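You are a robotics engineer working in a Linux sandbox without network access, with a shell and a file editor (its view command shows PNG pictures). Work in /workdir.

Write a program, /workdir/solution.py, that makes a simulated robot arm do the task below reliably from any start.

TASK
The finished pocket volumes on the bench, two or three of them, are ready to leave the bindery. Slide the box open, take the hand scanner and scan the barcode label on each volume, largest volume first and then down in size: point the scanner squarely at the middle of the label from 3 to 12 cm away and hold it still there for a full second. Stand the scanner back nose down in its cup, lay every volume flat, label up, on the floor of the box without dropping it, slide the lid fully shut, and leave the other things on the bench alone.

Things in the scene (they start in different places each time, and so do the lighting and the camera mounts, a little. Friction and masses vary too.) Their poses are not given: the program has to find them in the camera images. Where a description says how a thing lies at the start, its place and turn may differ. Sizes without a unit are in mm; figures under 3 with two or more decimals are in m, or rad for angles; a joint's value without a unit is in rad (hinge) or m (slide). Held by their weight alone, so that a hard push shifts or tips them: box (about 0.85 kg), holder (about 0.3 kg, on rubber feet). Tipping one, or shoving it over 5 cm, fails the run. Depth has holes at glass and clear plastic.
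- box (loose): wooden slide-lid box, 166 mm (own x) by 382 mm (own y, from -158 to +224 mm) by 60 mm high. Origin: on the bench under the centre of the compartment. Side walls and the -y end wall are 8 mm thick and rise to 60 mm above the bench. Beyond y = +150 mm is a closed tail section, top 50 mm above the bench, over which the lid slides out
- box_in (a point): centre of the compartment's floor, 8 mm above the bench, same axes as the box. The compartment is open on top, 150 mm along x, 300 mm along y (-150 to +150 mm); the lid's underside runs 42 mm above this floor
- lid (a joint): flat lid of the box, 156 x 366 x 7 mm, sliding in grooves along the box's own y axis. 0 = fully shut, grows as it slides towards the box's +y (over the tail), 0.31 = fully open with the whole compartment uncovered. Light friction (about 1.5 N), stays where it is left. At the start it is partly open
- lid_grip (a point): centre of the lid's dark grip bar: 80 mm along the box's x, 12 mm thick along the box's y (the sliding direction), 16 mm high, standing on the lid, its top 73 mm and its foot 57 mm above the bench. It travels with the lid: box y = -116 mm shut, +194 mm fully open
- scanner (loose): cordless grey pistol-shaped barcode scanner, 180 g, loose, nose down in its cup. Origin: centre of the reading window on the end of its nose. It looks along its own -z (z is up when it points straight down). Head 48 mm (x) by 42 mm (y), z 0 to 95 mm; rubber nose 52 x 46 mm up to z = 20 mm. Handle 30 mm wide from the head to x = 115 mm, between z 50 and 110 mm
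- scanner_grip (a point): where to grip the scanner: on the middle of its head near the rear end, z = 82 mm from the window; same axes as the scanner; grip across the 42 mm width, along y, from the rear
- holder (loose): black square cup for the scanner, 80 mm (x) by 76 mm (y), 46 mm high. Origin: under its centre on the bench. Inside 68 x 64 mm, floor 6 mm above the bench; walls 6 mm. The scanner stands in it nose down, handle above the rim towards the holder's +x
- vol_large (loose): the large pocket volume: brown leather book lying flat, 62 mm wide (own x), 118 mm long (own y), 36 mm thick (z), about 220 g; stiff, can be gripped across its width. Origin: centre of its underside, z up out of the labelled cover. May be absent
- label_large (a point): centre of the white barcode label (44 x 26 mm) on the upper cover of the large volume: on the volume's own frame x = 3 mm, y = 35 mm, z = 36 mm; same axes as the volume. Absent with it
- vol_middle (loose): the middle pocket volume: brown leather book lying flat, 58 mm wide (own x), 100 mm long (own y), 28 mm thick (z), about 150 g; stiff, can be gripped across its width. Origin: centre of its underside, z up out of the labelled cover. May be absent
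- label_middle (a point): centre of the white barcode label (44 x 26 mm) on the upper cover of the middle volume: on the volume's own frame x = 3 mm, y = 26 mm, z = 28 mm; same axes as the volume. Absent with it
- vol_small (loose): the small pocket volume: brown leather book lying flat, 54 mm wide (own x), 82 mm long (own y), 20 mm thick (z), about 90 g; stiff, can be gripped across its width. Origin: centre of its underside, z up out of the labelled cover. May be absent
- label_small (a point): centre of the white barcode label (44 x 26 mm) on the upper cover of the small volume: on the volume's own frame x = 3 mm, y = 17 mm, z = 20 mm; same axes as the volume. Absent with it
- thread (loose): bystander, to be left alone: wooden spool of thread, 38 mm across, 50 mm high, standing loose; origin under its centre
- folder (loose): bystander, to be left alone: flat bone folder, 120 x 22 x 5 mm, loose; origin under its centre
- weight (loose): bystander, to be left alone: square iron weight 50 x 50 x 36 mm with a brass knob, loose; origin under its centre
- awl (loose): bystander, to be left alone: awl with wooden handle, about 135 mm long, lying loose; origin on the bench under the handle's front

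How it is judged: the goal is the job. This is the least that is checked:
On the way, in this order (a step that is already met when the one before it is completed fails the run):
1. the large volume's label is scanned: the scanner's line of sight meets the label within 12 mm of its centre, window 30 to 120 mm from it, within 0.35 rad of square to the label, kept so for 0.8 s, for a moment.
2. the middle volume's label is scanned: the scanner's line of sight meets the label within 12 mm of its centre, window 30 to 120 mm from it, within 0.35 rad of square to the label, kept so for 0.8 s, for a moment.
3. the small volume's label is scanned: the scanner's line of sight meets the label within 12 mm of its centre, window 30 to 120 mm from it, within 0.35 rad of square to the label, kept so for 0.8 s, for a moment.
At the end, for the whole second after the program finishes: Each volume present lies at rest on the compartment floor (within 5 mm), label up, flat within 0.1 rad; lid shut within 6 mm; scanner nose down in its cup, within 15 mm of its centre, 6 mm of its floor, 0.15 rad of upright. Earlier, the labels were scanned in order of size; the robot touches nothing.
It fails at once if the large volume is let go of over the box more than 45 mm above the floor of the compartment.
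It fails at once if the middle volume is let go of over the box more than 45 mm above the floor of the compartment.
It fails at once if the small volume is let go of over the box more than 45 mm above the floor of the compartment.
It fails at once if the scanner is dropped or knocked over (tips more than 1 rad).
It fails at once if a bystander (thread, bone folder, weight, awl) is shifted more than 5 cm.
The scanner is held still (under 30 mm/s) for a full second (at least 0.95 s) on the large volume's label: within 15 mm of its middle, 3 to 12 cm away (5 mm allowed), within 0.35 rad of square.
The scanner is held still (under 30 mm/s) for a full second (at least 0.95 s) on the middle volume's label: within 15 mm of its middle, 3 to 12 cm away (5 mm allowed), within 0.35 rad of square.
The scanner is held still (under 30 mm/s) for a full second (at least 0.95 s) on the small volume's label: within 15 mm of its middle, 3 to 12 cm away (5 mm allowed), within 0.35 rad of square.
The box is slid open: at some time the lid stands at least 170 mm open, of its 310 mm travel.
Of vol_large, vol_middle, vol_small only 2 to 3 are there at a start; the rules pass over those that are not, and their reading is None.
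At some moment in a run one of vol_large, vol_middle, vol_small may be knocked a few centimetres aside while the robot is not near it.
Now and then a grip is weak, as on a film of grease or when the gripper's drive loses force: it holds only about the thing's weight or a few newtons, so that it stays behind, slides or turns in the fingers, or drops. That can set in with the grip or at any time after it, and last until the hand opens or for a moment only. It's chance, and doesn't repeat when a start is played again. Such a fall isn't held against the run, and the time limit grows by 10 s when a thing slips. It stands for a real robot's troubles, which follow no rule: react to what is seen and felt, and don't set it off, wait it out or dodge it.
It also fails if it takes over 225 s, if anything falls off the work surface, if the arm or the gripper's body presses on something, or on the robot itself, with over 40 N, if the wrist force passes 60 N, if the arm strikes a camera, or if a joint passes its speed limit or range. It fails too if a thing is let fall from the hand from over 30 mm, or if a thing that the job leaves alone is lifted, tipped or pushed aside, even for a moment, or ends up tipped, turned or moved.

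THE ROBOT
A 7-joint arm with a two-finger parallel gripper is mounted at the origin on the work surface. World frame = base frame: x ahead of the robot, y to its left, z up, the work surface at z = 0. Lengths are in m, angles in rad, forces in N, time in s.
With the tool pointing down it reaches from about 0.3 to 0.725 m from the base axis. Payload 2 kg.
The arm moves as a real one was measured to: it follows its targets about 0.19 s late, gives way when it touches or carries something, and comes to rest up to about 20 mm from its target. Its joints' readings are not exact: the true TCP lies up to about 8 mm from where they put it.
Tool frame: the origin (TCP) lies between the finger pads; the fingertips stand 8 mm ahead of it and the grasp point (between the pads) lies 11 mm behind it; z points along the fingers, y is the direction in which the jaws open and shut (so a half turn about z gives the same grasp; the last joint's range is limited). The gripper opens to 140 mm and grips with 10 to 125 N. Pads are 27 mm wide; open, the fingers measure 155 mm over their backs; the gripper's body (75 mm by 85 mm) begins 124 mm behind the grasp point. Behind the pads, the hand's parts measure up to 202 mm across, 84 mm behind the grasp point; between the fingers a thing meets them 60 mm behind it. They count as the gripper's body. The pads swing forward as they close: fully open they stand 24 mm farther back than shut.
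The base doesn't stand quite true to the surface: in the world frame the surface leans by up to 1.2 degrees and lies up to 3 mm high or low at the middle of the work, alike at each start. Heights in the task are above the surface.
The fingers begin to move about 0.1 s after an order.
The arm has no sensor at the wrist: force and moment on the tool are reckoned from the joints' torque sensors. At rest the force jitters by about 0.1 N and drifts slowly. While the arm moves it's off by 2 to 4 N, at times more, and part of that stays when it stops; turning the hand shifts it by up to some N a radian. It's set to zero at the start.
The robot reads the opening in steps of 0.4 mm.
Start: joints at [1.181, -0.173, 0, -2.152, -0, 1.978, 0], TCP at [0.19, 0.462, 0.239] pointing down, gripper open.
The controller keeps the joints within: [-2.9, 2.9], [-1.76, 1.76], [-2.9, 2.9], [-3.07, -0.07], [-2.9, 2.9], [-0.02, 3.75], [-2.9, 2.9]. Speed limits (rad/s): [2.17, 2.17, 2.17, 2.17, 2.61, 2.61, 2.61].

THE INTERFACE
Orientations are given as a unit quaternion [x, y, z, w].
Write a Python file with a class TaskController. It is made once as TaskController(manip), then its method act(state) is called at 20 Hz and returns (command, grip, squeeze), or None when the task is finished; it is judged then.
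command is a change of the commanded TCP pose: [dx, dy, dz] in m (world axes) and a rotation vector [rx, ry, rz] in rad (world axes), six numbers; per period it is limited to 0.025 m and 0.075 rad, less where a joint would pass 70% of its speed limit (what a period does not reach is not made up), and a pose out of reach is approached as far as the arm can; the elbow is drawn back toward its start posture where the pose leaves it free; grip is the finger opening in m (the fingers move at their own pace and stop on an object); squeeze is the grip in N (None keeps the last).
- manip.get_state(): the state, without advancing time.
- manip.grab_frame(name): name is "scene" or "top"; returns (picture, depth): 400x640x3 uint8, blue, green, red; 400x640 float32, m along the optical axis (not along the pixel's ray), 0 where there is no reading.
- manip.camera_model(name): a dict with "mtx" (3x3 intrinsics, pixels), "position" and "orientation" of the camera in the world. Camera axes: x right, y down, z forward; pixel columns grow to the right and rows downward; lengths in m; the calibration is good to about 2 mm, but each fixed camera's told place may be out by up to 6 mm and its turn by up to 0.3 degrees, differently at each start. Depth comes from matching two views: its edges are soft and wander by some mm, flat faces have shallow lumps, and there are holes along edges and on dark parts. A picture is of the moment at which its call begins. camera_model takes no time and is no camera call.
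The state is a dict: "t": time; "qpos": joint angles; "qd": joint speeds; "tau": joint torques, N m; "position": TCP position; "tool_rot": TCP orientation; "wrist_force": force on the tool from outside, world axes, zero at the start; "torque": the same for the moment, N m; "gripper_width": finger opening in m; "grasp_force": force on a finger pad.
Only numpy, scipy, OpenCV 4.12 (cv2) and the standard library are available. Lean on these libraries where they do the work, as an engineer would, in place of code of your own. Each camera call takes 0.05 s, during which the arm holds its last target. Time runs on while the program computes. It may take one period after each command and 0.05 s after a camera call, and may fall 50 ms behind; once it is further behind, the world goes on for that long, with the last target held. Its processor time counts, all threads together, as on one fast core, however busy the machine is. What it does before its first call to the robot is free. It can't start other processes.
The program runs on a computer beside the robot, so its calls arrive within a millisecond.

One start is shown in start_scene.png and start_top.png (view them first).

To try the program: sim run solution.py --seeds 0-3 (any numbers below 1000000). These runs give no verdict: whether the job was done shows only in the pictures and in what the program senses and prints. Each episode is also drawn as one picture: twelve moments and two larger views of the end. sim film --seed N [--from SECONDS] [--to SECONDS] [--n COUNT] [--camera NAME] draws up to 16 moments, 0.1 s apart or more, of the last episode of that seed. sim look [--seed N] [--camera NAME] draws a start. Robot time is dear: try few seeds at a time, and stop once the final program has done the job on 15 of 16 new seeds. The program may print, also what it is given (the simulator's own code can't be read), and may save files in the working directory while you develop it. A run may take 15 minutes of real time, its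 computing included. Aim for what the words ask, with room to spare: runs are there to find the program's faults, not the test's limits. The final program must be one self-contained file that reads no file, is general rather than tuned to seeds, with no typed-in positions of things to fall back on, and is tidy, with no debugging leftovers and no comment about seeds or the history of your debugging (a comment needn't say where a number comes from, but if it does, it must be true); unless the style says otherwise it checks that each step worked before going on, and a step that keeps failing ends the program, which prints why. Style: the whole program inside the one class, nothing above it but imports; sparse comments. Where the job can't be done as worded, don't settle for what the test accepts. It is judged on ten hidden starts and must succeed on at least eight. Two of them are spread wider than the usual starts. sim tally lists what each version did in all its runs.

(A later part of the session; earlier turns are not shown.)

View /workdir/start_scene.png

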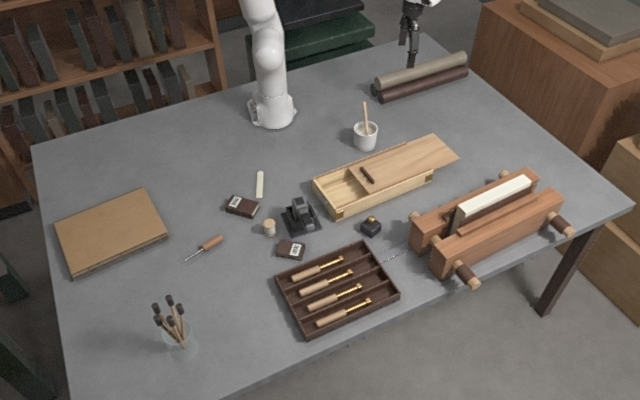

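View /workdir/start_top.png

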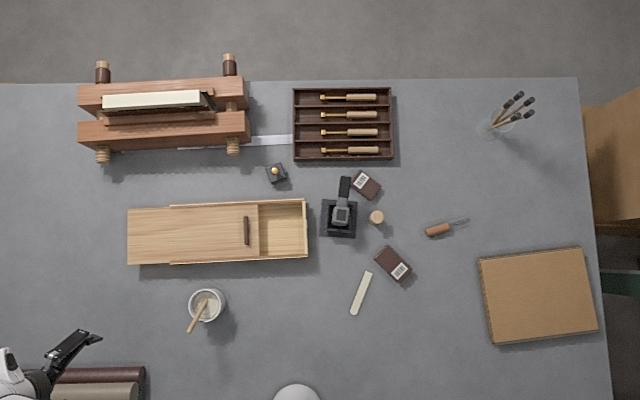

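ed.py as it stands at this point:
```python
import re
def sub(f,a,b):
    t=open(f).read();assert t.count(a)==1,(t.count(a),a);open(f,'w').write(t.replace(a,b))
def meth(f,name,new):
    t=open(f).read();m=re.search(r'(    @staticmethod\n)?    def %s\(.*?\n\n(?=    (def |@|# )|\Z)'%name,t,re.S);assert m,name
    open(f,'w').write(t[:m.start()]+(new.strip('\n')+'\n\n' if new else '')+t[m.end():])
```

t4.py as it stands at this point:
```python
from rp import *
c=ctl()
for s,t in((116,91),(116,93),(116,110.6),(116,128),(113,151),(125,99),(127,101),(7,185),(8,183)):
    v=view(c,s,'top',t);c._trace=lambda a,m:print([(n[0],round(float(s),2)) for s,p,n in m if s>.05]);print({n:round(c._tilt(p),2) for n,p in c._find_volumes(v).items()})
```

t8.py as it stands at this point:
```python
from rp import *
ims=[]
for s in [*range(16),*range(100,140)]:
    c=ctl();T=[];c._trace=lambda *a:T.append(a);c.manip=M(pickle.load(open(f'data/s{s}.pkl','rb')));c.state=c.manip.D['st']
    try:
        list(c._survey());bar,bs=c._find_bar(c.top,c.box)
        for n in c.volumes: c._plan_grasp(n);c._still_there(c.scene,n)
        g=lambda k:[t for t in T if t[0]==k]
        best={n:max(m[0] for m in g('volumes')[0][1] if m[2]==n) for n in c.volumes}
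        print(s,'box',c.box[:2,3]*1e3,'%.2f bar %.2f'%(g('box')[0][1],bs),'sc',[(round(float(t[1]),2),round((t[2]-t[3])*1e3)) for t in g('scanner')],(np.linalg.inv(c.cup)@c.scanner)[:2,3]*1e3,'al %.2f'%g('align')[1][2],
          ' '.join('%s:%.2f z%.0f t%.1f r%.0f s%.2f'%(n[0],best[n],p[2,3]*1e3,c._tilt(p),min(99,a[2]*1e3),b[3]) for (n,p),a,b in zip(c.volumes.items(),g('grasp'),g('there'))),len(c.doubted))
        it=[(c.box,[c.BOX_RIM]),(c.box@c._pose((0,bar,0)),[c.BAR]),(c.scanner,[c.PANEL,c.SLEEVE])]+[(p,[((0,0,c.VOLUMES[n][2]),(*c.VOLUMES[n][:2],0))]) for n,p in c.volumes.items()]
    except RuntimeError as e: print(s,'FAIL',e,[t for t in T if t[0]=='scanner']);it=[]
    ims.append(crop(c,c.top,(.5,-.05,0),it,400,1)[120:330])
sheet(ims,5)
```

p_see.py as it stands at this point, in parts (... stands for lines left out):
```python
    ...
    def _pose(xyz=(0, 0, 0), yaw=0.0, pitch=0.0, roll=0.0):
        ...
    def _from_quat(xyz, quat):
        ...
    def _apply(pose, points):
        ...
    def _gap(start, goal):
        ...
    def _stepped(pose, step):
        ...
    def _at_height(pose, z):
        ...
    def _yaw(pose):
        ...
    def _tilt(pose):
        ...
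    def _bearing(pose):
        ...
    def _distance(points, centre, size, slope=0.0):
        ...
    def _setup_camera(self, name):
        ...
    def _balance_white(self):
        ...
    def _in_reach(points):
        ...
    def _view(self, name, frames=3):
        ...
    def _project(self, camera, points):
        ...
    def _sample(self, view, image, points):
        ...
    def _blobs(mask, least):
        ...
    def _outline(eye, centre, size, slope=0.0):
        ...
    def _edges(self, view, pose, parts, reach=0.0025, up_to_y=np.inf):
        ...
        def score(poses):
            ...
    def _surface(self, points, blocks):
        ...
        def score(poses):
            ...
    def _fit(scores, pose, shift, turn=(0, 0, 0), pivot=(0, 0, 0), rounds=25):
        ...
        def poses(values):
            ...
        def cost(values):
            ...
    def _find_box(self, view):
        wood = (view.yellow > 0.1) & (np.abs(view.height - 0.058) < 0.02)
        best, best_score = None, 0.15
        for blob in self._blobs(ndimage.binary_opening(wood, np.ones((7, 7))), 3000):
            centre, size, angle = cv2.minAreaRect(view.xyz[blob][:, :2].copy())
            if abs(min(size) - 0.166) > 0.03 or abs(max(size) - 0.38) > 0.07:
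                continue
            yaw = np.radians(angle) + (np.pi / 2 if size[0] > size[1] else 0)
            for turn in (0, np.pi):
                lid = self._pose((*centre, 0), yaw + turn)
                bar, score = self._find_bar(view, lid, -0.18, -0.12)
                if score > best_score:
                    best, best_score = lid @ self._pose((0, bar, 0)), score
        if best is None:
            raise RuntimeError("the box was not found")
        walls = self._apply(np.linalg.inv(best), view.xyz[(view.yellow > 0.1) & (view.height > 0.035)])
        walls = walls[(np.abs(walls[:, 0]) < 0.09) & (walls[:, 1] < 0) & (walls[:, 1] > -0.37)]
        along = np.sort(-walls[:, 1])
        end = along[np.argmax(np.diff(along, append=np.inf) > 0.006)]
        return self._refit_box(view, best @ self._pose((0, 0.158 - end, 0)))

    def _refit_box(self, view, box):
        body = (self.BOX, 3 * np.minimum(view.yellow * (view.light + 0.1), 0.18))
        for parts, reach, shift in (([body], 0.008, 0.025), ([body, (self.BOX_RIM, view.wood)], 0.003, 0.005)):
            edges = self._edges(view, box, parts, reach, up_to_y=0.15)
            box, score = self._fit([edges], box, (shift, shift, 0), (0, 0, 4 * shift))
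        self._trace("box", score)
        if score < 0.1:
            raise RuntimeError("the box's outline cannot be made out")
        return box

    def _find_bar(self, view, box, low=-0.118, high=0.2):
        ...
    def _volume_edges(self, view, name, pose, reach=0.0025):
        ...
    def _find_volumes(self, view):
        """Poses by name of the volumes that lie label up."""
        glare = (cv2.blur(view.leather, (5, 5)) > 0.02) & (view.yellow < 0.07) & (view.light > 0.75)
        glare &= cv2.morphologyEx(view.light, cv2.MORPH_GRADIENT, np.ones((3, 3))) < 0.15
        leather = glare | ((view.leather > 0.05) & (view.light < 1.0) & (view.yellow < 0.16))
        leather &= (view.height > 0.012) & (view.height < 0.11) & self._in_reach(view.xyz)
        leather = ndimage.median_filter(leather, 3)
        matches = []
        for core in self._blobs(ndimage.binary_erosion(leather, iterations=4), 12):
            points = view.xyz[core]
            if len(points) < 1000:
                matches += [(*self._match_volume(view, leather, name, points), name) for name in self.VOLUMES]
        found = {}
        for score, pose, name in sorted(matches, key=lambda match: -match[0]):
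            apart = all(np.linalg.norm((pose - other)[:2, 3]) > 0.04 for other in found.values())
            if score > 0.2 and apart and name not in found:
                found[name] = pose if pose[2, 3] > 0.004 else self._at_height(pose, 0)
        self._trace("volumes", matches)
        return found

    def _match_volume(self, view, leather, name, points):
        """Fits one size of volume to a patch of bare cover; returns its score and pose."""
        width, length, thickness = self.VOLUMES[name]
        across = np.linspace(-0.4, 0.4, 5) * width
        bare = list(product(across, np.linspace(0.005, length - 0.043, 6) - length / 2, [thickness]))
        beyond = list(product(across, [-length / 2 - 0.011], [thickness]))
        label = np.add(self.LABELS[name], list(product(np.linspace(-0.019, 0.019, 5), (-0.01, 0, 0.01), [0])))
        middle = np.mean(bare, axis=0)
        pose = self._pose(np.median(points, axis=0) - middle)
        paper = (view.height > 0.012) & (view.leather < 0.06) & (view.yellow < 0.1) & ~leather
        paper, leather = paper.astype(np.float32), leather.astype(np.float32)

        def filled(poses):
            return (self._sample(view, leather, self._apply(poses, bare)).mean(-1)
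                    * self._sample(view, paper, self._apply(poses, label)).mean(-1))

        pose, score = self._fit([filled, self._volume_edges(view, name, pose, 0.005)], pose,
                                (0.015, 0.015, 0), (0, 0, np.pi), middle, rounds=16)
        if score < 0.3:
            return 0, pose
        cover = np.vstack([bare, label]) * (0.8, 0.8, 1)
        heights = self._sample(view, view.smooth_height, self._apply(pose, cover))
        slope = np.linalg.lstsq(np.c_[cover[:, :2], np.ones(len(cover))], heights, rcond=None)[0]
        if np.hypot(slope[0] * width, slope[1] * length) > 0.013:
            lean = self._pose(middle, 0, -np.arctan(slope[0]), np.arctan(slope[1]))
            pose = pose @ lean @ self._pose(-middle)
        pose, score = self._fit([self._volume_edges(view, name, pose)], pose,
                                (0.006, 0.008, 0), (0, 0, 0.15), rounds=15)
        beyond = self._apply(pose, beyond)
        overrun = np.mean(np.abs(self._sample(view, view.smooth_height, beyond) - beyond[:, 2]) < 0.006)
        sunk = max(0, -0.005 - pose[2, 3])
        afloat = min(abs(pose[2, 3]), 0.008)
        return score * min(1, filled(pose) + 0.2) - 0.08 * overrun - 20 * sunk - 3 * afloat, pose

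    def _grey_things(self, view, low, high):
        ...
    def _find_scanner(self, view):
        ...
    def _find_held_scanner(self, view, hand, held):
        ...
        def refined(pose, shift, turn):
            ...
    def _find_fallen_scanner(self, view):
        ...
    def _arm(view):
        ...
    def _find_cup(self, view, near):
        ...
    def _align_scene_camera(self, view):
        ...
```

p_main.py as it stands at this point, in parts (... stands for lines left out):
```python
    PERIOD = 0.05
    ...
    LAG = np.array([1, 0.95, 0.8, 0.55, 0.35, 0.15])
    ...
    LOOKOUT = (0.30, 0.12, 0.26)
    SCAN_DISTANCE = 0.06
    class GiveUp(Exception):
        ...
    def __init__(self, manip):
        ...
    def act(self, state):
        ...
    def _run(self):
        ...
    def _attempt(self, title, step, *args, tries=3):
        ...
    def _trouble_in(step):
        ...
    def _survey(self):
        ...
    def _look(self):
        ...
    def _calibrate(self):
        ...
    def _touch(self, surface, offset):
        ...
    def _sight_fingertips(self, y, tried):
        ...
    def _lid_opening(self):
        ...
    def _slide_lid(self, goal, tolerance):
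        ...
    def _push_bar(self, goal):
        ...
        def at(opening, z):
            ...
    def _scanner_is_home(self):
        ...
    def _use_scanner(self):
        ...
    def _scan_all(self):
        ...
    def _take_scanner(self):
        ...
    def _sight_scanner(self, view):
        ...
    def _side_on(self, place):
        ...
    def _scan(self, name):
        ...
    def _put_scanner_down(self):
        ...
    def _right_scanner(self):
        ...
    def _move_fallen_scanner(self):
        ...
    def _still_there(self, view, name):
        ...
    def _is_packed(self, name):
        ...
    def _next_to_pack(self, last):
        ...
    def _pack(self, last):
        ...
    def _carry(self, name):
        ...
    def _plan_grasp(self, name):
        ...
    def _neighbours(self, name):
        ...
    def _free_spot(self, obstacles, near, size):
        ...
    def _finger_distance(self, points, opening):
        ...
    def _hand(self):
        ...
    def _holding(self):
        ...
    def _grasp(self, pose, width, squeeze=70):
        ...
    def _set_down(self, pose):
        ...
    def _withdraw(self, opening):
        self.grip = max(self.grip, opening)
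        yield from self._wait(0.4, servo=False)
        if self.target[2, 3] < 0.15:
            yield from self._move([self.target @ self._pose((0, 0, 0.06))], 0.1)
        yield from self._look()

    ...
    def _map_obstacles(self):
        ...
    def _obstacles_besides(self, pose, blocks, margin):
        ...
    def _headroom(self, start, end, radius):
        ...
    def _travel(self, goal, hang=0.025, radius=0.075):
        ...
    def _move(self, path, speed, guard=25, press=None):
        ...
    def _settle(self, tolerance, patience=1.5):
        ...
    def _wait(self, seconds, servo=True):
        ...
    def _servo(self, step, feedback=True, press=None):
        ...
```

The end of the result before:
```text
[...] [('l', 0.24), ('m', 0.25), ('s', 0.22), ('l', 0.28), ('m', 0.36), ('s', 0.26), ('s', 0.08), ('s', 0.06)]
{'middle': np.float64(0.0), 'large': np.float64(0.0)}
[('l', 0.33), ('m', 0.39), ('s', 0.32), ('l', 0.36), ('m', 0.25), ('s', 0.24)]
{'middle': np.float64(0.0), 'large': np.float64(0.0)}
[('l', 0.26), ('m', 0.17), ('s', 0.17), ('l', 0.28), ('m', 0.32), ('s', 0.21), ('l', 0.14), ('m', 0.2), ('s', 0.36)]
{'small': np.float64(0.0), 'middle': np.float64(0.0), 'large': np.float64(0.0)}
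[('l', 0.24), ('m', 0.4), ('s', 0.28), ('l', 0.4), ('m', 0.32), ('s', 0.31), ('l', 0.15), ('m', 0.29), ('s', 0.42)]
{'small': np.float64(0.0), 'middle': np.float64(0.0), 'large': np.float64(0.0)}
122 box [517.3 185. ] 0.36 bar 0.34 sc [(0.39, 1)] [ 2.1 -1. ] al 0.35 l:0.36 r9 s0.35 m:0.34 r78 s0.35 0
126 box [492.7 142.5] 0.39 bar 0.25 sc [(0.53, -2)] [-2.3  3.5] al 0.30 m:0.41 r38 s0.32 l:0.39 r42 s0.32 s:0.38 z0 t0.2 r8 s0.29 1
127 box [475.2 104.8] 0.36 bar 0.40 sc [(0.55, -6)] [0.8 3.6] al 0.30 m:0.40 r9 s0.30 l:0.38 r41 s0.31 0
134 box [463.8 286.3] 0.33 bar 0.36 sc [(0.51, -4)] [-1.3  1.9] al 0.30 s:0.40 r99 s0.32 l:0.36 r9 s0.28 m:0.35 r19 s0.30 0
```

```bash
cd /workdir; python3 - <<'E'
from ed import *
sub('p_see.py','''        overrun = np.mean(np.abs(self._sample(view, view.smooth_height, beyond) - beyond[:, 2]) < 0.006)
''','''        flush = np.abs(self._sample(view, view.smooth_height, beyond) - beyond[:, 2]) < 0.012
        overrun = np.mean(flush * self._sample(view, leather, beyond))
''')
sub('p_see.py','''        cover = np.vstack([bare, label])''','''        pose, score = refined(pose)
        cover = np.vstack([bare, label])''')
sub('p_see.py','''        if np.hypot(slope[0]''','''        if pose[2, 3] > 0.004 and np.hypot(slope[0]''')
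sub('p_see.py','''            pose = pose @ lean @ self._pose(-middle)
        pose, score = self._fit([self._volume_edges(view, name, pose)], pose,
                                (0.006, 0.008, 0), (0, 0, 0.15), rounds=15)
''','''            pose, score = refined(pose @ lean @ self._pose(-middle))
''')
sub('p_see.py','''        pose, score = self._fit([filled,''','''        def refined(near):
            return self._fit([self._volume_edges(view, name, near)], near, (0.006, 0.008, 0), (0, 0, 0.15), rounds=15)

        pose, score = self._fit([filled,''')
E
python3 t4.py | grep -v small; OMP_NUM_THREADS=1 python3 t8.py | sed 's/ z0 t0.0//g' > t8b.log; diff <(awk '{print $1,gsub(/l:/,""),gsub(/m:/,""),gsub(/s:/,"")}' t8.log) <(awk '{print $1,gsub(/l:/,""),gsub(/m:/,""),gsub(/s:/,"")}' t8b.log); grep -E ' z|FAIL| r-?[0-9] |:0.2| 1$' t8b.log
cat > build.sh <<'E'
cat p_head.py p_main.py p_see.py | grep -v 'self._trace(' | sed -e :a -e '/^\n*$/{$d;N;ba' -e '}' > solution.py
E
sh build.sh; wc solution.py; awk 'length>120' solution.py; cat solution.py | head -470
```

```text
[('l', 0.18), ('m', 0.39), ('s', 0.27), ('l', 0.31), ('m', 0.24), ('s', 0.21), ('m', 0.18), ('s', 0.4), ('s', 0.09)]
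[('l', 0.21), ('m', 0.39), ('s', 0.3), ('l', 0.31), ('m', 0.25), ('s', 0.22), ('m', 0.19), ('s', 0.41), ('s', 0.09)]
[('l', 0.25), ('m', 0.33), ('s', 0.24), ('l', 0.31), ('m', 0.24), ('s', 0.22), ('m', 0.18), ('s', 0.4), ('s', 0.09)]
[('l', 0.26), ('m', 0.33), ('s', 0.22), ('l', 0.31), ('m', 0.25), ('s', 0.21), ('l', 0.07), ('m', 0.26), ('s', 0.36), ('s', 0.1)]
[('l', 0.31), ('m', 0.24), ('s', 0.23), ('m', 0.23), ('s', 0.37), ('l', 0.31), ('m', 0.37), ('s', 0.27), ('s', 0.06)]
[('l', 0.31), ('m', 0.21), ('s', 0.22), ('l', 0.28), ('m', 0.36), ('s', 0.26), ('s', 0.08), ('s', 0.06)]
{'middle': np.float64(0.0), 'large': np.float64(0.0)}
[('l', 0.34), ('m', 0.39), ('s', 0.29), ('l', 0.36), ('m', 0.25), ('s', 0.24)]
{'middle': np.float64(0.0), 'large': np.float64(0.0)}
[('l', 0.26), ('m', 0.17), ('s', 0.17), ('l', 0.26), ('m', 0.32), ('s', 0.21), ('l', 0.09), ('m', 0.27), ('s', 0.36)]
[('l', 0.3), ('m', 0.4), ('s', 0.28), ('l', 0.4), ('m', 0.3), ('s', 0.3), ('l', 0.18), ('m', 0.33), ('s', 0.42)]
122 box [517.3 185. ] 0.36 bar 0.34 sc [(0.39, 1)] [ 2.1 -1. ] al 0.35 l:0.36 r9 s0.35 m:0.34 r78 s0.35 0
127 box [475.2 104.8] 0.36 bar 0.40 sc [(0.55, -6)] [0.8 3.6] al 0.30 m:0.40 r9 s0.30 l:0.38 r41 s0.31 0
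134 box [463.8 286.3] 0.33 bar 0.36 sc [(0.51, -4)] [-1.3  1.9] al 0.30 s:0.40 r99 s0.32 l:0.36 r9 s0.28 m:0.35 r19 s0.30 0
 1019  5837 52273 solution.py
from itertools import product
from types import SimpleNamespace

import cv2
import numpy as np
from scipy import ndimage
from scipy.optimize import differential_evolution
from scipy.spatial.transform import Rotation


class TaskController:
    """Opens the box, scans the volumes, packs them and shuts the lid.

    Poses are 4x4 matrices in the bench frame: the world frame, levelled to the bench as the top
    camera sees it. The hand's pose is the TCP's, turned so that z points up out of the fingers.
    Steps are generators that yield one command per period.
    """

    VOLUMES = {"large": (0.062, 0.118, 0.036), "middle": (0.058, 0.100, 0.028),
               "small": (0.054, 0.082, 0.020)}
    LABELS = {"large": (0.003, 0.035, 0.036), "middle": (0.003, 0.026, 0.028),
              "small": (0.003, 0.017, 0.020)}
    BOX_FLOOR = 0.008
    CUP_FLOOR = 0.006
    BAR_SHUT = -0.116

    # Blocks are (centre, size) or (centre, size, dz/dx), each in its thing's own frame.
    BOX = ((0, 0.033, 0.030), (0.166, 0.382, 0.060))
    BOX_RIM = ((0, 0.033, 0.060), (0.166, 0.382, 0))
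    BAR = ((0, 0, 0.065), (0.080, 0.012, 0.016))
    LID = ((0, 0.150, 0.057), (0.156, 0.366, 0))
    CUP = ((0, 0, 0.023), (0.080, 0.076, 0.046))
    CUP_FOOT = ((0, 0, 0.003), (0.106, 0.102, 0.006))
    SCANNER = (((0, 0, 0.0475), (0.048, 0.042, 0.095)), ((0, 0, 0.010), (0.052, 0.046, 0.020)),
               ((0.070, 0, 0.078), (0.090, 0.030, 0.032), 0.16))
    NOSE_SIDE = ((0, -0.023, 0.010), (0.052, 0, 0.020))
    PANEL = ((0, 0, 0.096), (0.032, 0.026, 0))
    SLEEVE = ((0.079, 0, 0.096), (0.060, 0.027, 0), 0.16)
    FINGERTIPS = ((0, 0, 0.012), (0.027, 0.015, 0.040))
    # One finger, from the face of its pad outwards.
    FINGER = (((0, 0.004, 0.018), (0.027, 0.008, 0.046)), ((0, 0.012, 0.050), (0.032, 0.024, 0.030)),
              ((0, 0.010, 0.105), (0.040, 0.070, 0.080)))

    PERIOD = 0.05
    # The share of each of the latest commands that the arm has yet to carry out.
    LAG = np.array([1, 0.95, 0.8, 0.55, 0.35, 0.15])
    # With the hand drawn in to here, the top camera sees the whole work area.
    LOOKOUT = (0.30, 0.12, 0.26)
    SCAN_DISTANCE = 0.06

    class GiveUp(Exception):
        """A step has failed too often. A single failed try is a RuntimeError."""

    def __init__(self, manip):
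        cv2.setNumThreads(1)
        self.manip = manip
        self.cameras = {}
        self.level = np.eye(4)
        self.offsets = []
        self.doubted = []
        self.grip, self.squeeze = 0.14, 40
        self.recent = np.zeros((len(self.LAG), 6))
        self.error = np.zeros(6)
        self.force = np.zeros(3)
        self.job = self._run()

    def act(self, state):
        self.state = state
        self.force = self.force + 0.5 * (state["wrist_force"] - self.force)
        try:
            step = next(self.job)
        except StopIteration:
            print("Done: volumes scanned and packed, scanner in its cup, lid shut.")
            return None
        except self.GiveUp as failure:
            print(f"Stopped: {failure}")
            return None
        return (step.reshape(2, 3) @ self.level[:3, :3]).ravel(), self.grip, self.squeeze

    # The job

    def _run(self):
        yield from self._attempt("find the things", self._survey)
        yield from self._calibrate()
        yield from self._attempt("open the box", self._slide_lid, 0.297, 0.018)
        self.unscanned = [name for name in self.VOLUMES if name in self.slots]
        yield from self._attempt("scan the labels", self._use_scanner, tries=4)
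        for name in self.slots:
            yield from self._attempt(f"pack the {name} volume", self._pack, name, tries=5)
        yield from self._attempt("stand the scanner in its cup", self._use_scanner)
        yield from self._attempt("shut the box", self._slide_lid, 0.0, 0.004)

    def _attempt(self, title, step, *args, tries=3):
        for _ in range(tries):
            try:
                return (yield from step(*args))
            except RuntimeError as failure:
                reason = failure
                print(f"{self.state['t']:.1f} s: a try to {title} failed: {reason}")
        raise self.GiveUp(f"could not {title}: {reason}")

    @staticmethod
    def _trouble_in(step):
        try:
            yield from step
        except RuntimeError as failure:
            return failure

    def _survey(self):
        yield np.zeros(6)
        top_level, scene_level = self._setup_camera("top"), self._setup_camera("scene")
        self.level = self._stepped(top_level, self._gap(top_level, scene_level) / 2)
        self.target = self._hand()
        self._balance_white()
        self.top = self.first_top = self._view("top", 4)
        self.scene = self._view("scene", 4)
        self.box = self._find_box(self.top)
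        self.volumes = self._find_volumes(self.top)
        self.scanner = self._find_scanner(self.top)
        if len(self.volumes) < 2:
            raise RuntimeError("fewer than two volumes were found")
        if self.scanner is None:
            raise RuntimeError("the scanner was not found")
        self.cup = self._find_cup(self.top, self.scanner)
        self._align_scene_camera(self.scene)
        self._map_obstacles()
        names = [name for name in self.VOLUMES if name in self.volumes]
        self.slots = dict(zip(names, (0.088, 0.0, -0.084) if len(names) == 3 else (0.055, -0.055)))

    def _look(self):
        """Draws the arm in and takes a fresh view from the top."""
        yaw = np.clip(self._yaw(self.target), -0.8, 1.4)
        yield from self._travel(self._pose(self.LOOKOUT, yaw), hang=0.09 if self._holding() else 0.025)
        self.top = self._view("top")
        self._map_obstacles()

    def _calibrate(self):
        """Measures how far the hand is from where the joints put it, at both ends of the work area.

        The top camera gives the line on which the fingertips lie, and a touch gives their height.
        """
        self.grip = 0.0
        lid = self.box @ self._pose((0, self._find_bar(self.top, self.box)[0] + 0.07, 0.057))
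        middle = np.mean([pose[:3, 3] for pose in self.volumes.values()], axis=0)
        bench = self._free_spot(self.obstacles, self._pose(middle), (0.05, 0.05, 0))
        offsets = []
        for y, surface in ((0.22, lid), (-0.18, bench)):
            told, seen = yield from self._attempt("sight the fingertips", self._sight_fingertips, y, [])
            rise = yield from self._attempt("feel for the height", self._touch, surface, seen - told)
            ray = self.cameras["top"].pose[:3, 3] - seen
            self.scene_bias = -ray * rise / ray[2]
            offsets.append(np.r_[told[1], seen - self.scene_bias - told])
        before = self._hand()
        self.offsets = np.array(offsets)
        self.target = self._stepped(self.target, self._gap(before, self._hand()))

    def _touch(self, surface, offset):
        """Touches a surface; returns how much higher the fingertips are than offset puts them."""
        contact = self._pose(surface[:3, 3] - offset + (0, 0, 0.008), self._yaw(surface))
        above = self._at_height(contact, contact[2, 3] + 0.03)
        yield from self._travel(above)
        short = yield from self._set_down(contact)
        yield from self._move([above], 0.1)
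        if abs(short) > 0.011:
            raise RuntimeError("the touch does not agree with the cameras")
        return -short

    def _sight_fingertips(self, y, tried):
        spots = np.array(list(product(np.arange(0.44, 0.56, 0.02), y + np.arange(-0.06, 0.07, 0.02), [0.17])))
        backdrop = np.min([self._sample(view, ndimage.minimum_filter(view.light, 19), spots)
                           for view in (self.top, self.scene)], axis=0)
        for spot in tried:
            backdrop[np.linalg.norm(spots - spot, axis=1) < 0.05] -= 1
        tried.append(spots[np.argmax(backdrop)])
        yield from self._travel(self._pose(tried[-1], -np.pi / 2, -0.55 + 0.8 * y))
        yield from self._wait(0.6)
        views = [self._view("top"), self._view("scene")]
        seen = hand = self._hand()
        for reach, shift in ((0.005, 0.022), (0.0025, 0.005)):
            scores = [self._edges(view, seen, [(self.FINGERTIPS, view.dark)], reach) for view in views]
            seen = self._fit(scores, seen, [shift] * 3, rounds=40)[0]
        if min(score(seen) for score in scores) < 0.15:
            raise RuntimeError("they do not stand out in both cameras")
        return hand[:3, 3], seen[:3, 3]

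    # The lid

    def _lid_opening(self):
        self.box = self._refit_box(self.top, self.box)
        bar, score = self._find_bar(self.top, self.box)
        if score < 0.12:
            raise RuntimeError("the lid's grip bar was not found")
        return bar - self.BAR_SHUT

    def _slide_lid(self, goal, tolerance):
        trouble = yield from self._trouble_in(self._push_bar(goal))
        yield from self._withdraw(0.036)
        opening = self._lid_opening()
        if abs(opening - goal) > tolerance:
            raise trouble or RuntimeError(f"the lid stands {opening * 1000:.0f} mm open")

    def _push_bar(self, goal):
        """Moves the bar between loosely closed fingers.

        The lid's drag is close to the empty box's hold on the bench, so the fingertips bear down on the lid.
        """
        # The fingers slant outwards if the bar's travel ends near the edge of the arm's reach.
        farthest = np.linalg.norm(self._apply(self.box, [(0, 0.194, 0)]))
        slant = np.clip(4 * (farthest - 0.72), 0, 0.4)

        def at(opening, z):
            return self.box @ self._pose((0, self.BAR_SHUT + opening, z), pitch=-slant)

        start = self._lid_opening()
        self.grip, self.squeeze = 0.044, 20
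        yield from self._travel(at(start, 0.1))
        yield from self._settle(0.003)
        if (yield from self._set_down(at(start, 0.064 + 0.012 * slant))) > 0.009:
            raise RuntimeError("the fingers met something above the lid")
        z = self._hand()[2, 3]
        self.grip = 0.015
        yield from self._wait(0.25, servo=False)
        way = 1 if goal > 0 else -1
        near = goal - way * min(0.008, abs(goal - start))
        if not (yield from self._move([at(near, z)], 0.055, guard=14, press=3.0)):
            yield from self._move([at(goal + way * 0.006, z)], 0.012, guard=9, press=3.0)
        reached = (np.linalg.inv(self.box) @ self._hand())[1, 3] - self.BAR_SHUT
        yield from self._move([at(reached, z + 0.006)], 0.03)

    # The scanner

    def _scanner_is_home(self):
        self.scanner = self._find_scanner(self.top)
        self.cup = self._find_cup(self.top, self.cup)
        return self.scanner is not None and np.linalg.norm((self.scanner - self.cup)[:2, 3]) < 0.012

    def _use_scanner(self):
        if self._scanner_is_home() and not self.unscanned:
            return
        if self.scanner is None:
            yield from self._attempt("stand the scanner up", self._right_scanner, tries=4)
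        trouble = yield from self._trouble_in(self._scan_all())
        if self._holding():
            yield from self._put_scanner_down()
        yield from self._withdraw(0.07)
        if trouble:
            raise trouble
        if not self._scanner_is_home():
            raise RuntimeError("the scanner does not stand in its cup")

    def _scan_all(self):
        yield from self._take_scanner()
        while self.unscanned:
            yield from self._scan(self.unscanned[0])
            self.unscanned.pop(0)

    def _take_scanner(self):
        grip = self._pose((0.006, 0, 0.066))
        in_cup = np.linalg.norm((self.scanner - self.cup)[:2, 3]) < 0.04
        grasp = self._at_height(self.scanner, self.CUP_FLOOR * in_cup) @ grip
        self.grip = 0.07
        yield from self._travel(grasp @ self._pose((0, 0, 0.06)))
        yield from self._grasp(grasp, 0.042)
        self.held = np.linalg.inv(grip)
        yield from self._move([grasp @ self._pose((0, 0, 0.075))], 0.08)
        if not self._holding():
            raise RuntimeError("the scanner stayed behind")

    def _sight_scanner(self, view):
        """Updates the scanner's pose in the hand, and objects if the hold is no longer good."""
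        if not self._holding():
            raise RuntimeError("the scanner slipped out of the hand")
        self.held = self._find_held_scanner(view, self._pose(self.scene_bias) @ self._hand(), self.held)
        if self.held is None or self._tilt(self.held) > 0.3:
            raise RuntimeError("the scanner has turned in the fingers")
        if self.state["grasp_force"] < 0.3 * self.squeeze:
            raise RuntimeError("the grip on the scanner has gone weak")

    def _side_on(self, place):
        """The yaw at which the scanner, at this place, shows the scene camera its side."""
        x, y = self.cameras["scene"].pose[:2, 3] - place[:2]
        return np.arctan2(y, x) + 1.4

    def _scan(self, name):
        for _ in range(5):
            label = self._apply(self.volumes[name], [self.LABELS[name]])[0]
            aim = self._pose(label + (0, 0, self.SCAN_DISTANCE), self._side_on(label))
            yield from self._travel(aim @ np.linalg.inv(self.held), hang=0.08, radius=0.05)
            yield from self._wait(0.3)
            yield from self._settle(0.0015)
            yield from self._wait(0.2, servo=False)
            start = self._hand()
            yield from self._wait(1.3, servo=False)
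            view = self._view("scene")
            self._sight_scanner(view)
            if not self._still_there(view, name):
                yield from self._look()
                self.volumes.update(self._find_volumes(self.top))
                continue
            scanner = self._hand() @ self.held
            x, y, z = self._apply(np.linalg.inv(scanner) @ self.volumes[name], [self.LABELS[name]])[0]
            drift = np.linalg.norm(self._gap(start, self._hand())[:3])
            if np.hypot(x, y) < 0.004 and 0.04 < -z < 0.11 and self._tilt(scanner) < 0.2 and drift < 0.004:
                return
        raise RuntimeError(f"the scanner would not stay on the {name} volume's label")

    def _put_scanner_down(self):
        """Into the cup or, if the scanner sits too badly in the hand for that, on to the bench."""
        if self.held is not None and self._tilt(self.held) < 0.5:
            home = self.cup @ self._pose((0, 0, self.CUP_FLOOR)) @ np.linalg.inv(self.held)
            yield from self._travel(self._at_height(home, home[2, 3] + 0.06), hang=0.08, radius=0.05)
            yield from self._settle(0.002)
            short = yield from self._set_down(home)
            if short < 0.03:
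                return
        spot = self._free_spot(self.obstacles, self._pose(self.target[:3, 3], 0.8), (0.16, 0.1, 0))
        spot = spot @ self._pose((-0.02, 0, 0))
        yield from self._travel(self._at_height(spot, 0.15), hang=0.13)
        yield from self._move([self._at_height(spot, 0.035)], 0.03, guard=7)

    def _right_scanner(self):
        trouble = yield from self._trouble_in(self._move_fallen_scanner())
        yield from self._withdraw(0.075)
        self.scanner = self._find_scanner(self.top)
        if self.scanner is None:
            raise trouble or RuntimeError("it is not on its nose yet")

    def _move_fallen_scanner(self):
        """Stands the scanner on a free spot with a slanting grip, or first lays it where that grip has room."""
        scanner = self._find_fallen_scanner(self.top)
        up = scanner[2, :3]
        lean = np.arctan2(up[0], up[2])
        if abs(up[1]) > 0.7:
            width, yaw = 0.05, np.sign(up[1]) * np.pi / 2
            slanting, plumb = self._pose((0, 0, 0.022), yaw, 0.96), self._pose((0, 0, 0.028), yaw, np.pi / 2)
        elif abs(lean) < 2:
            width = 0.042
            slanting = self._pose((0, 0, 0.064), 0, lean * 0.45)
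            plumb = self._pose((0, 0, 0.064 if lean < 0 else 0.03), 0, lean)
        else:
            raise RuntimeError("the scanner lies upside down")
        others = self._obstacles_besides(scanner, self.SCANNER, 0.014)
        room = self._finger_distance(self._apply(np.linalg.inv(scanner @ slanting), others), width + 0.024).min()
        wrist = self._apply(scanner @ slanting, [(0, 0, 0.34)])[0]
        stand = room > 0 and 0.36 < np.hypot(*wrist[:2]) < 0.72
        grip = slanting if stand else plumb
        off_radial = self._yaw(scanner @ grip) - self._bearing(scanner)
        if np.cos(off_radial) < 0:
            grip, off_radial = grip @ self._pose(yaw=np.pi), off_radial + np.pi
        grasp = scanner @ grip
        place = self._pose(pitch=-0.04) @ grip if stand else grasp
        spot = self._free_spot(others, self._pose(scanner[:3, 3]), (0.18, 0.18, 0))
        heading = self._bearing(spot) + np.sign(np.sin(off_radial)) * np.pi / 2
        place = self._stepped(place, np.r_[(spot - place)[:2, 3], 0, 0, 0, heading - self._yaw(place)])
        self.grip = width + 0.024
        yield from self._travel(grasp @ self._pose((0, 0, 0.07)), hang=0.05)
        yield from self._grasp(grasp, width)
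        yield from self._move([self._at_height(grasp, grasp[2, 3] + 0.08)], 0.08)
        yield from self._travel(self._at_height(place, place[2, 3] + 0.06), hang=0.08, radius=0.12)
        yield from self._settle(0.003)
        yield from self._set_down(place)

    # The volumes

    def _still_there(self, view, name):
        """Checks the volume's pose in a scene view. A doubt that the top camera has settled is not raised again."""
        pose = self.volumes[name]
        seen, score = self._fit([self._volume_edges(view, name, pose)], pose,
                                (0.01, 0.01, 0), (0, 0, 0.2), rounds=15)
        witnesses = self.doubted + [seen] if score > 0.14 else self.doubted
        if any(np.linalg.norm(self._gap(pose, other) * (1, 1, 0, 0, 0, 0.05)) < 0.006 for other in witnesses):
            return True
        self.doubted.append(pose)
        return False

    def _is_packed(self, name):
        """Whether the volume lies flat on the box's floor and leaves room for those still to come."""
        pose = self.volumes[name]
        width, length, thickness = self.VOLUMES[name]
        corners = np.array(list(product((-width / 2, width / 2), (-length / 2, length / 2), [thickness])))
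        inside = self._apply(np.linalg.inv(self.box) @ pose, corners)
        tops = self._sample(self.top, self.top.smooth_height, self._apply(pose, corners * (0.6, 0.75, 1)))
        names = list(self.slots)
        in_the_way = any(inside[:, 1].min() - 0.04 < self.slots[other] < inside[:, 1].max() + 0.04
                         for other in names[names.index(name) + 1:])
        raised = tops - thickness - self.BOX_FLOOR
        return np.all(np.abs(inside[:, :2]) < (0.080, 0.155)) and raised.max() < 0.008 and not in_the_way

    def _next_to_pack(self, last):
        """The first volume, up to and including last, that is seen out of place."""
        self.box = self._refit_box(self.top, self.box)
        self.volumes = self._find_volumes(self.top)
        names = list(self.slots)
        for name in names[:names.index(last) + 1]:
            if name in self.volumes and not self._is_packed(name):
                return name

    def _pack(self, last):
        name = self._next_to_pack(last)
        trouble = (yield from self._trouble_in(self._carry(name))) if name else None
        yield from self._withdraw(self.VOLUMES[name or last][0] + 0.014)
        name = self._next_to_pack(last)
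        if name:
            raise trouble or RuntimeError(f"the {name} volume does not lie in its place yet")
        if last not in self.volumes:
            raise RuntimeError("it is not to be seen label up")

    def _carry(self, name):
        """Carries the volume to its slot or, if it can only be gripped by its ends, to a free spot."""
        width, length, _ = self.VOLUMES[name]
        volume = self.volumes[name]
        grasp, self.grip, span = self._plan_grasp(name)
        yield from self._travel(grasp @ self._pose((0, 0, 0.06)))
        yield from self._settle(0.003)
        if not self._still_there(self._view("scene", 2), name):
            raise RuntimeError("it seems to have been moved")
        yield from self._grasp(grasp, span)
        grip = np.linalg.inv(volume) @ grasp
        place = spare = self._free_spot(self._neighbours(name), volume, self.VOLUMES[name])
        if span == width:
            place = self.box @ self._pose((0, self.slots[name], self.BOX_FLOOR), -self._yaw(grip))
        yield from self._move([self._at_height(grasp, grasp[2, 3] + 0.035)], 0.07)
        if not self._holding():
            raise RuntimeError("it stayed behind")
        for goal in (place @ grip, spare @ grip):
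            yield from self._travel(self._at_height(goal, goal[2, 3] + 0.075), hang=grip[2, 3] + 0.008,
                                    radius=length / 2 + abs(grip[1, 3]) + 0.025)
            yield from self._settle(0.003)
            if not self._holding():
                raise RuntimeError("it slipped out of the hand")
            short = yield from self._set_down(goal)
            if short < 0.025:
                break
        self.grip = span + 0.014

    def _plan_grasp(self, name):
        """The grasp that best keeps clear of the volume's neighbours: pose, opening and width gripped."""
        width, length, thickness = self.VOLUMES[name]
        volume = self.volumes[name]
        floor = np.mgrid[-0.08:0.08:0.008, -0.08:0.08:0.008, 0:1].reshape(3, -1).T + (*volume[:2, 3], 0.003)
        points = self._apply(np.linalg.inv(volume), np.vstack([self._neighbours(name), floor]))
        points = points[(np.hypot(points[:, 0], points[:, 1]) < 0.13) & (points[:, 2] > 0.004)]
        points = np.vstack([points[::len(points) // 1000 + 1], (1, 1, 1)])
        easy = self._bearing(volume) / 2 - self._yaw(volume)
        options = []
        for span, extent, yaw in ((width, length, np.pi / 2), (length, width, 0)):
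            yaw += np.pi * (np.cos(easy - yaw) < 0)
            for shift, spare, tips, pitch in product(np.linspace(-1, 1, 9) * (extent / 2 - 0.016),
                                                     (0.021, 0.016, 0.011), (0.005, 0.009), (0, -0.3, 0.3)):
                reach = 0.008 - 0.024 * (span / 0.14) ** 2.4
                grip = self._pose(yaw=yaw) @ self._pose((shift, 0, tips + reach + 0.013 * abs(pitch)), pitch=pitch)
                rooms = self._finger_distance(self._apply(np.linalg.inv(grip), points), span + spare)
                room = rooms.min() - 0.0003 * np.count_nonzero(rooms < 0)
                merit = (2 * min(room, 0.004) + min(room, 0.009) + 0.6 * spare
                         - 0.12 * abs(shift) - 0.1 * tips - 0.015 * abs(pitch) - 0.015 * (span == length))
                options.append((merit, room, grip, span + spare, span))
            _, room, grip, opening, span = max(options, key=lambda option: option[0])
            if room > 0.003:
                break
        return volume @ grip, opening, span

    def _neighbours(self, name):
        width, length, thickness = self.VOLUMES[name]
        return self._obstacles_besides(self.volumes[name], [((0, 0, 0), (width, length, 2 * thickness))], 0.008)

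    def _free_spot(self, obstacles, near, size):
        """A pose on the bench, turned like near and close to it, with room around a footprint of this size."""
        near = self._pose((*near[:2, 3], 0), self._yaw(near))
        points = self._apply(np.linalg.inv(near), obstacles)
        cell, cells = 0.005, 240
```

```bash
cd /workdir; python3 - <<'E'
from ed import *
sub('p_main.py','''        self.grip = max(self.grip, opening)
''','''        """Lets go, lowering first whatever a failed move left in the hand, and looks at the result."""
        if self._holding():
            yield from self._move([self._at_height(self.target, 0.005)], 0.03, guard=7)
        self.grip = max(self.grip, opening, self.state["gripper_width"] + 0.012 * self._holding())
''')
sub('p_main.py','''            yield from self._put_scanner_down()
''','''            trouble = (yield from self._trouble_in(self._put_scanner_down())) or trouble
''')
sub('p_main.py','''            if short < 0.03:
''','''            if short < 0.03:
                self.grip = 0.07
''')
sub('p_main.py','''0.035)], 0.03, guard=7)
''','''0.035)], 0.03, guard=7)
        self.grip = 0.07
''')
sub('p_main.py','''        yield from self._set_down(place)
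''','''        yield from self._set_down(place)
        self.grip = width + 0.024
''')
sub('p_main.py','''                self.volumes.update(self._find_volumes(self.top))
''','''                found = self._find_volumes(self.top)
                self.volumes.update(found)
                if name not in found:
                    self.doubted.pop()
''')
sub('p_main.py','[name for name in self.VOLUMES if name in self.slots]','list(self.slots)')
sub('p_see.py','np.abs(view.height - 0.058) < 0.02','np.abs(view.smooth_height - 0.057) < 0.013')
sub('p_see.py','np.ones((7, 7))','np.ones((9, 9))')
sub('p_see.py','abs(min(size) - 0.166) > 0.03 or abs(max(size) - 0.38) > 0.07','not (0.135 < min(size) < 0.2 and 0.24 < max(size) < 0.45)')
sub('p_see.py','self._find_bar(view, lid, -0.18, -0.12)','self._find_bar(view, lid, -max(size) / 2 - 0.02, -max(size) / 2 + 0.07)')
E
OMP_NUM_THREADS=1 python3 t8.py > t8c.log; paste <(cut -c1-42 t8b.log) <(cut -c1-42 t8c.log) | tr -d '[]' | awk '{print}' | python3 -c "
import sys,re
for l in sys.stdin:
    a=re.findall(r'box +([\d.]+) +([\d.]+)',l)
    if len(a)<2 or max(abs(float(x)-float(y)) for x,y in zip(*a))>1.5: print(l)"
sh build.sh; sim run solution.py --seeds 200-207 | tee f1.log | sed 's/(forces smo.*limit)//'
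```

```text
seed 200: ran (115.65 s, 3.1 s of it while the program computed)
  peaks : {'wrist_N': 11.57, 'joint_speed': 0.71}
  printed:
    Done: volumes scanned and packed, scanner in its cup, lid shut.
seed 201: ran (124.17 s, 4.02 s of it while the program computed)
  peaks : {'wrist_N': 10.91, 'joint_speed': 0.71}
  printed:
    Done: volumes scanned and packed, scanner in its cup, lid shut.
seed 202: ran (116.49 s, 3.94 s of it while the program computed)
  peaks : {'wrist_N': 12.74, 'joint_speed': 0.71}
  printed:
    Done: volumes scanned and packed, scanner in its cup, lid shut.
seed 203: ran (140.13 s, 6.28 s of it while the program computed)
  peaks : {'wrist_N': 12.17, 'joint_speed': 0.71}
  printed:
    Done: volumes scanned and packed, scanner in its cup, lid shut.
seed 204: ran (150.29 s, 6.54 s of it while the program computed)
  peaks : {'wrist_N': 11.78, 'joint_speed': 0.71}
  printed:
    Done: volumes scanned and packed, scanner in its cup, lid shut.
seed 205: ran (119.69 s, 4.04 s of it while the program computed)
  peaks : {'wrist_N': 11.32, 'joint_speed': 0.71}
  printed:
    Done: volumes scanned and packed, scanner in its cup, lid shut.
seed 206: ran (136.52 s, 5.67 s of it while the program computed)
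  peaks : {'wrist_N': 15.37, 'joint_speed': 0.71}
  printed:
    Done: volumes scanned and packed, scanner in its cup, lid shut.
seed 207: ran (119.11 s, 4.11 s of it while the program computed)
  peaks : {'wrist_N': 11.47, 'joint_speed': 0.71}
  printed:
    Done: volumes scanned and packed, scanner in its cup, lid shut.
seed 200 drawn, picture: /workdir/pics/film_91_200.png
seed 201 drawn, picture: /workdir/pics/film_91_201.png
seed 202 drawn, picture: /workdir/pics/film_91_202.png
seed 203 drawn, picture: /workdir/pics/film_91_203.png
seed 204 drawn, picture: /workdir/pics/film_91_204.png
seed 205 drawn, picture: /workdir/pics/film_91_205.png
seed 206 drawn, picture: /workdir/pics/film_91_206.png
seed 207 drawn, picture: /workdir/pics/film_91_207.png
8 run
```

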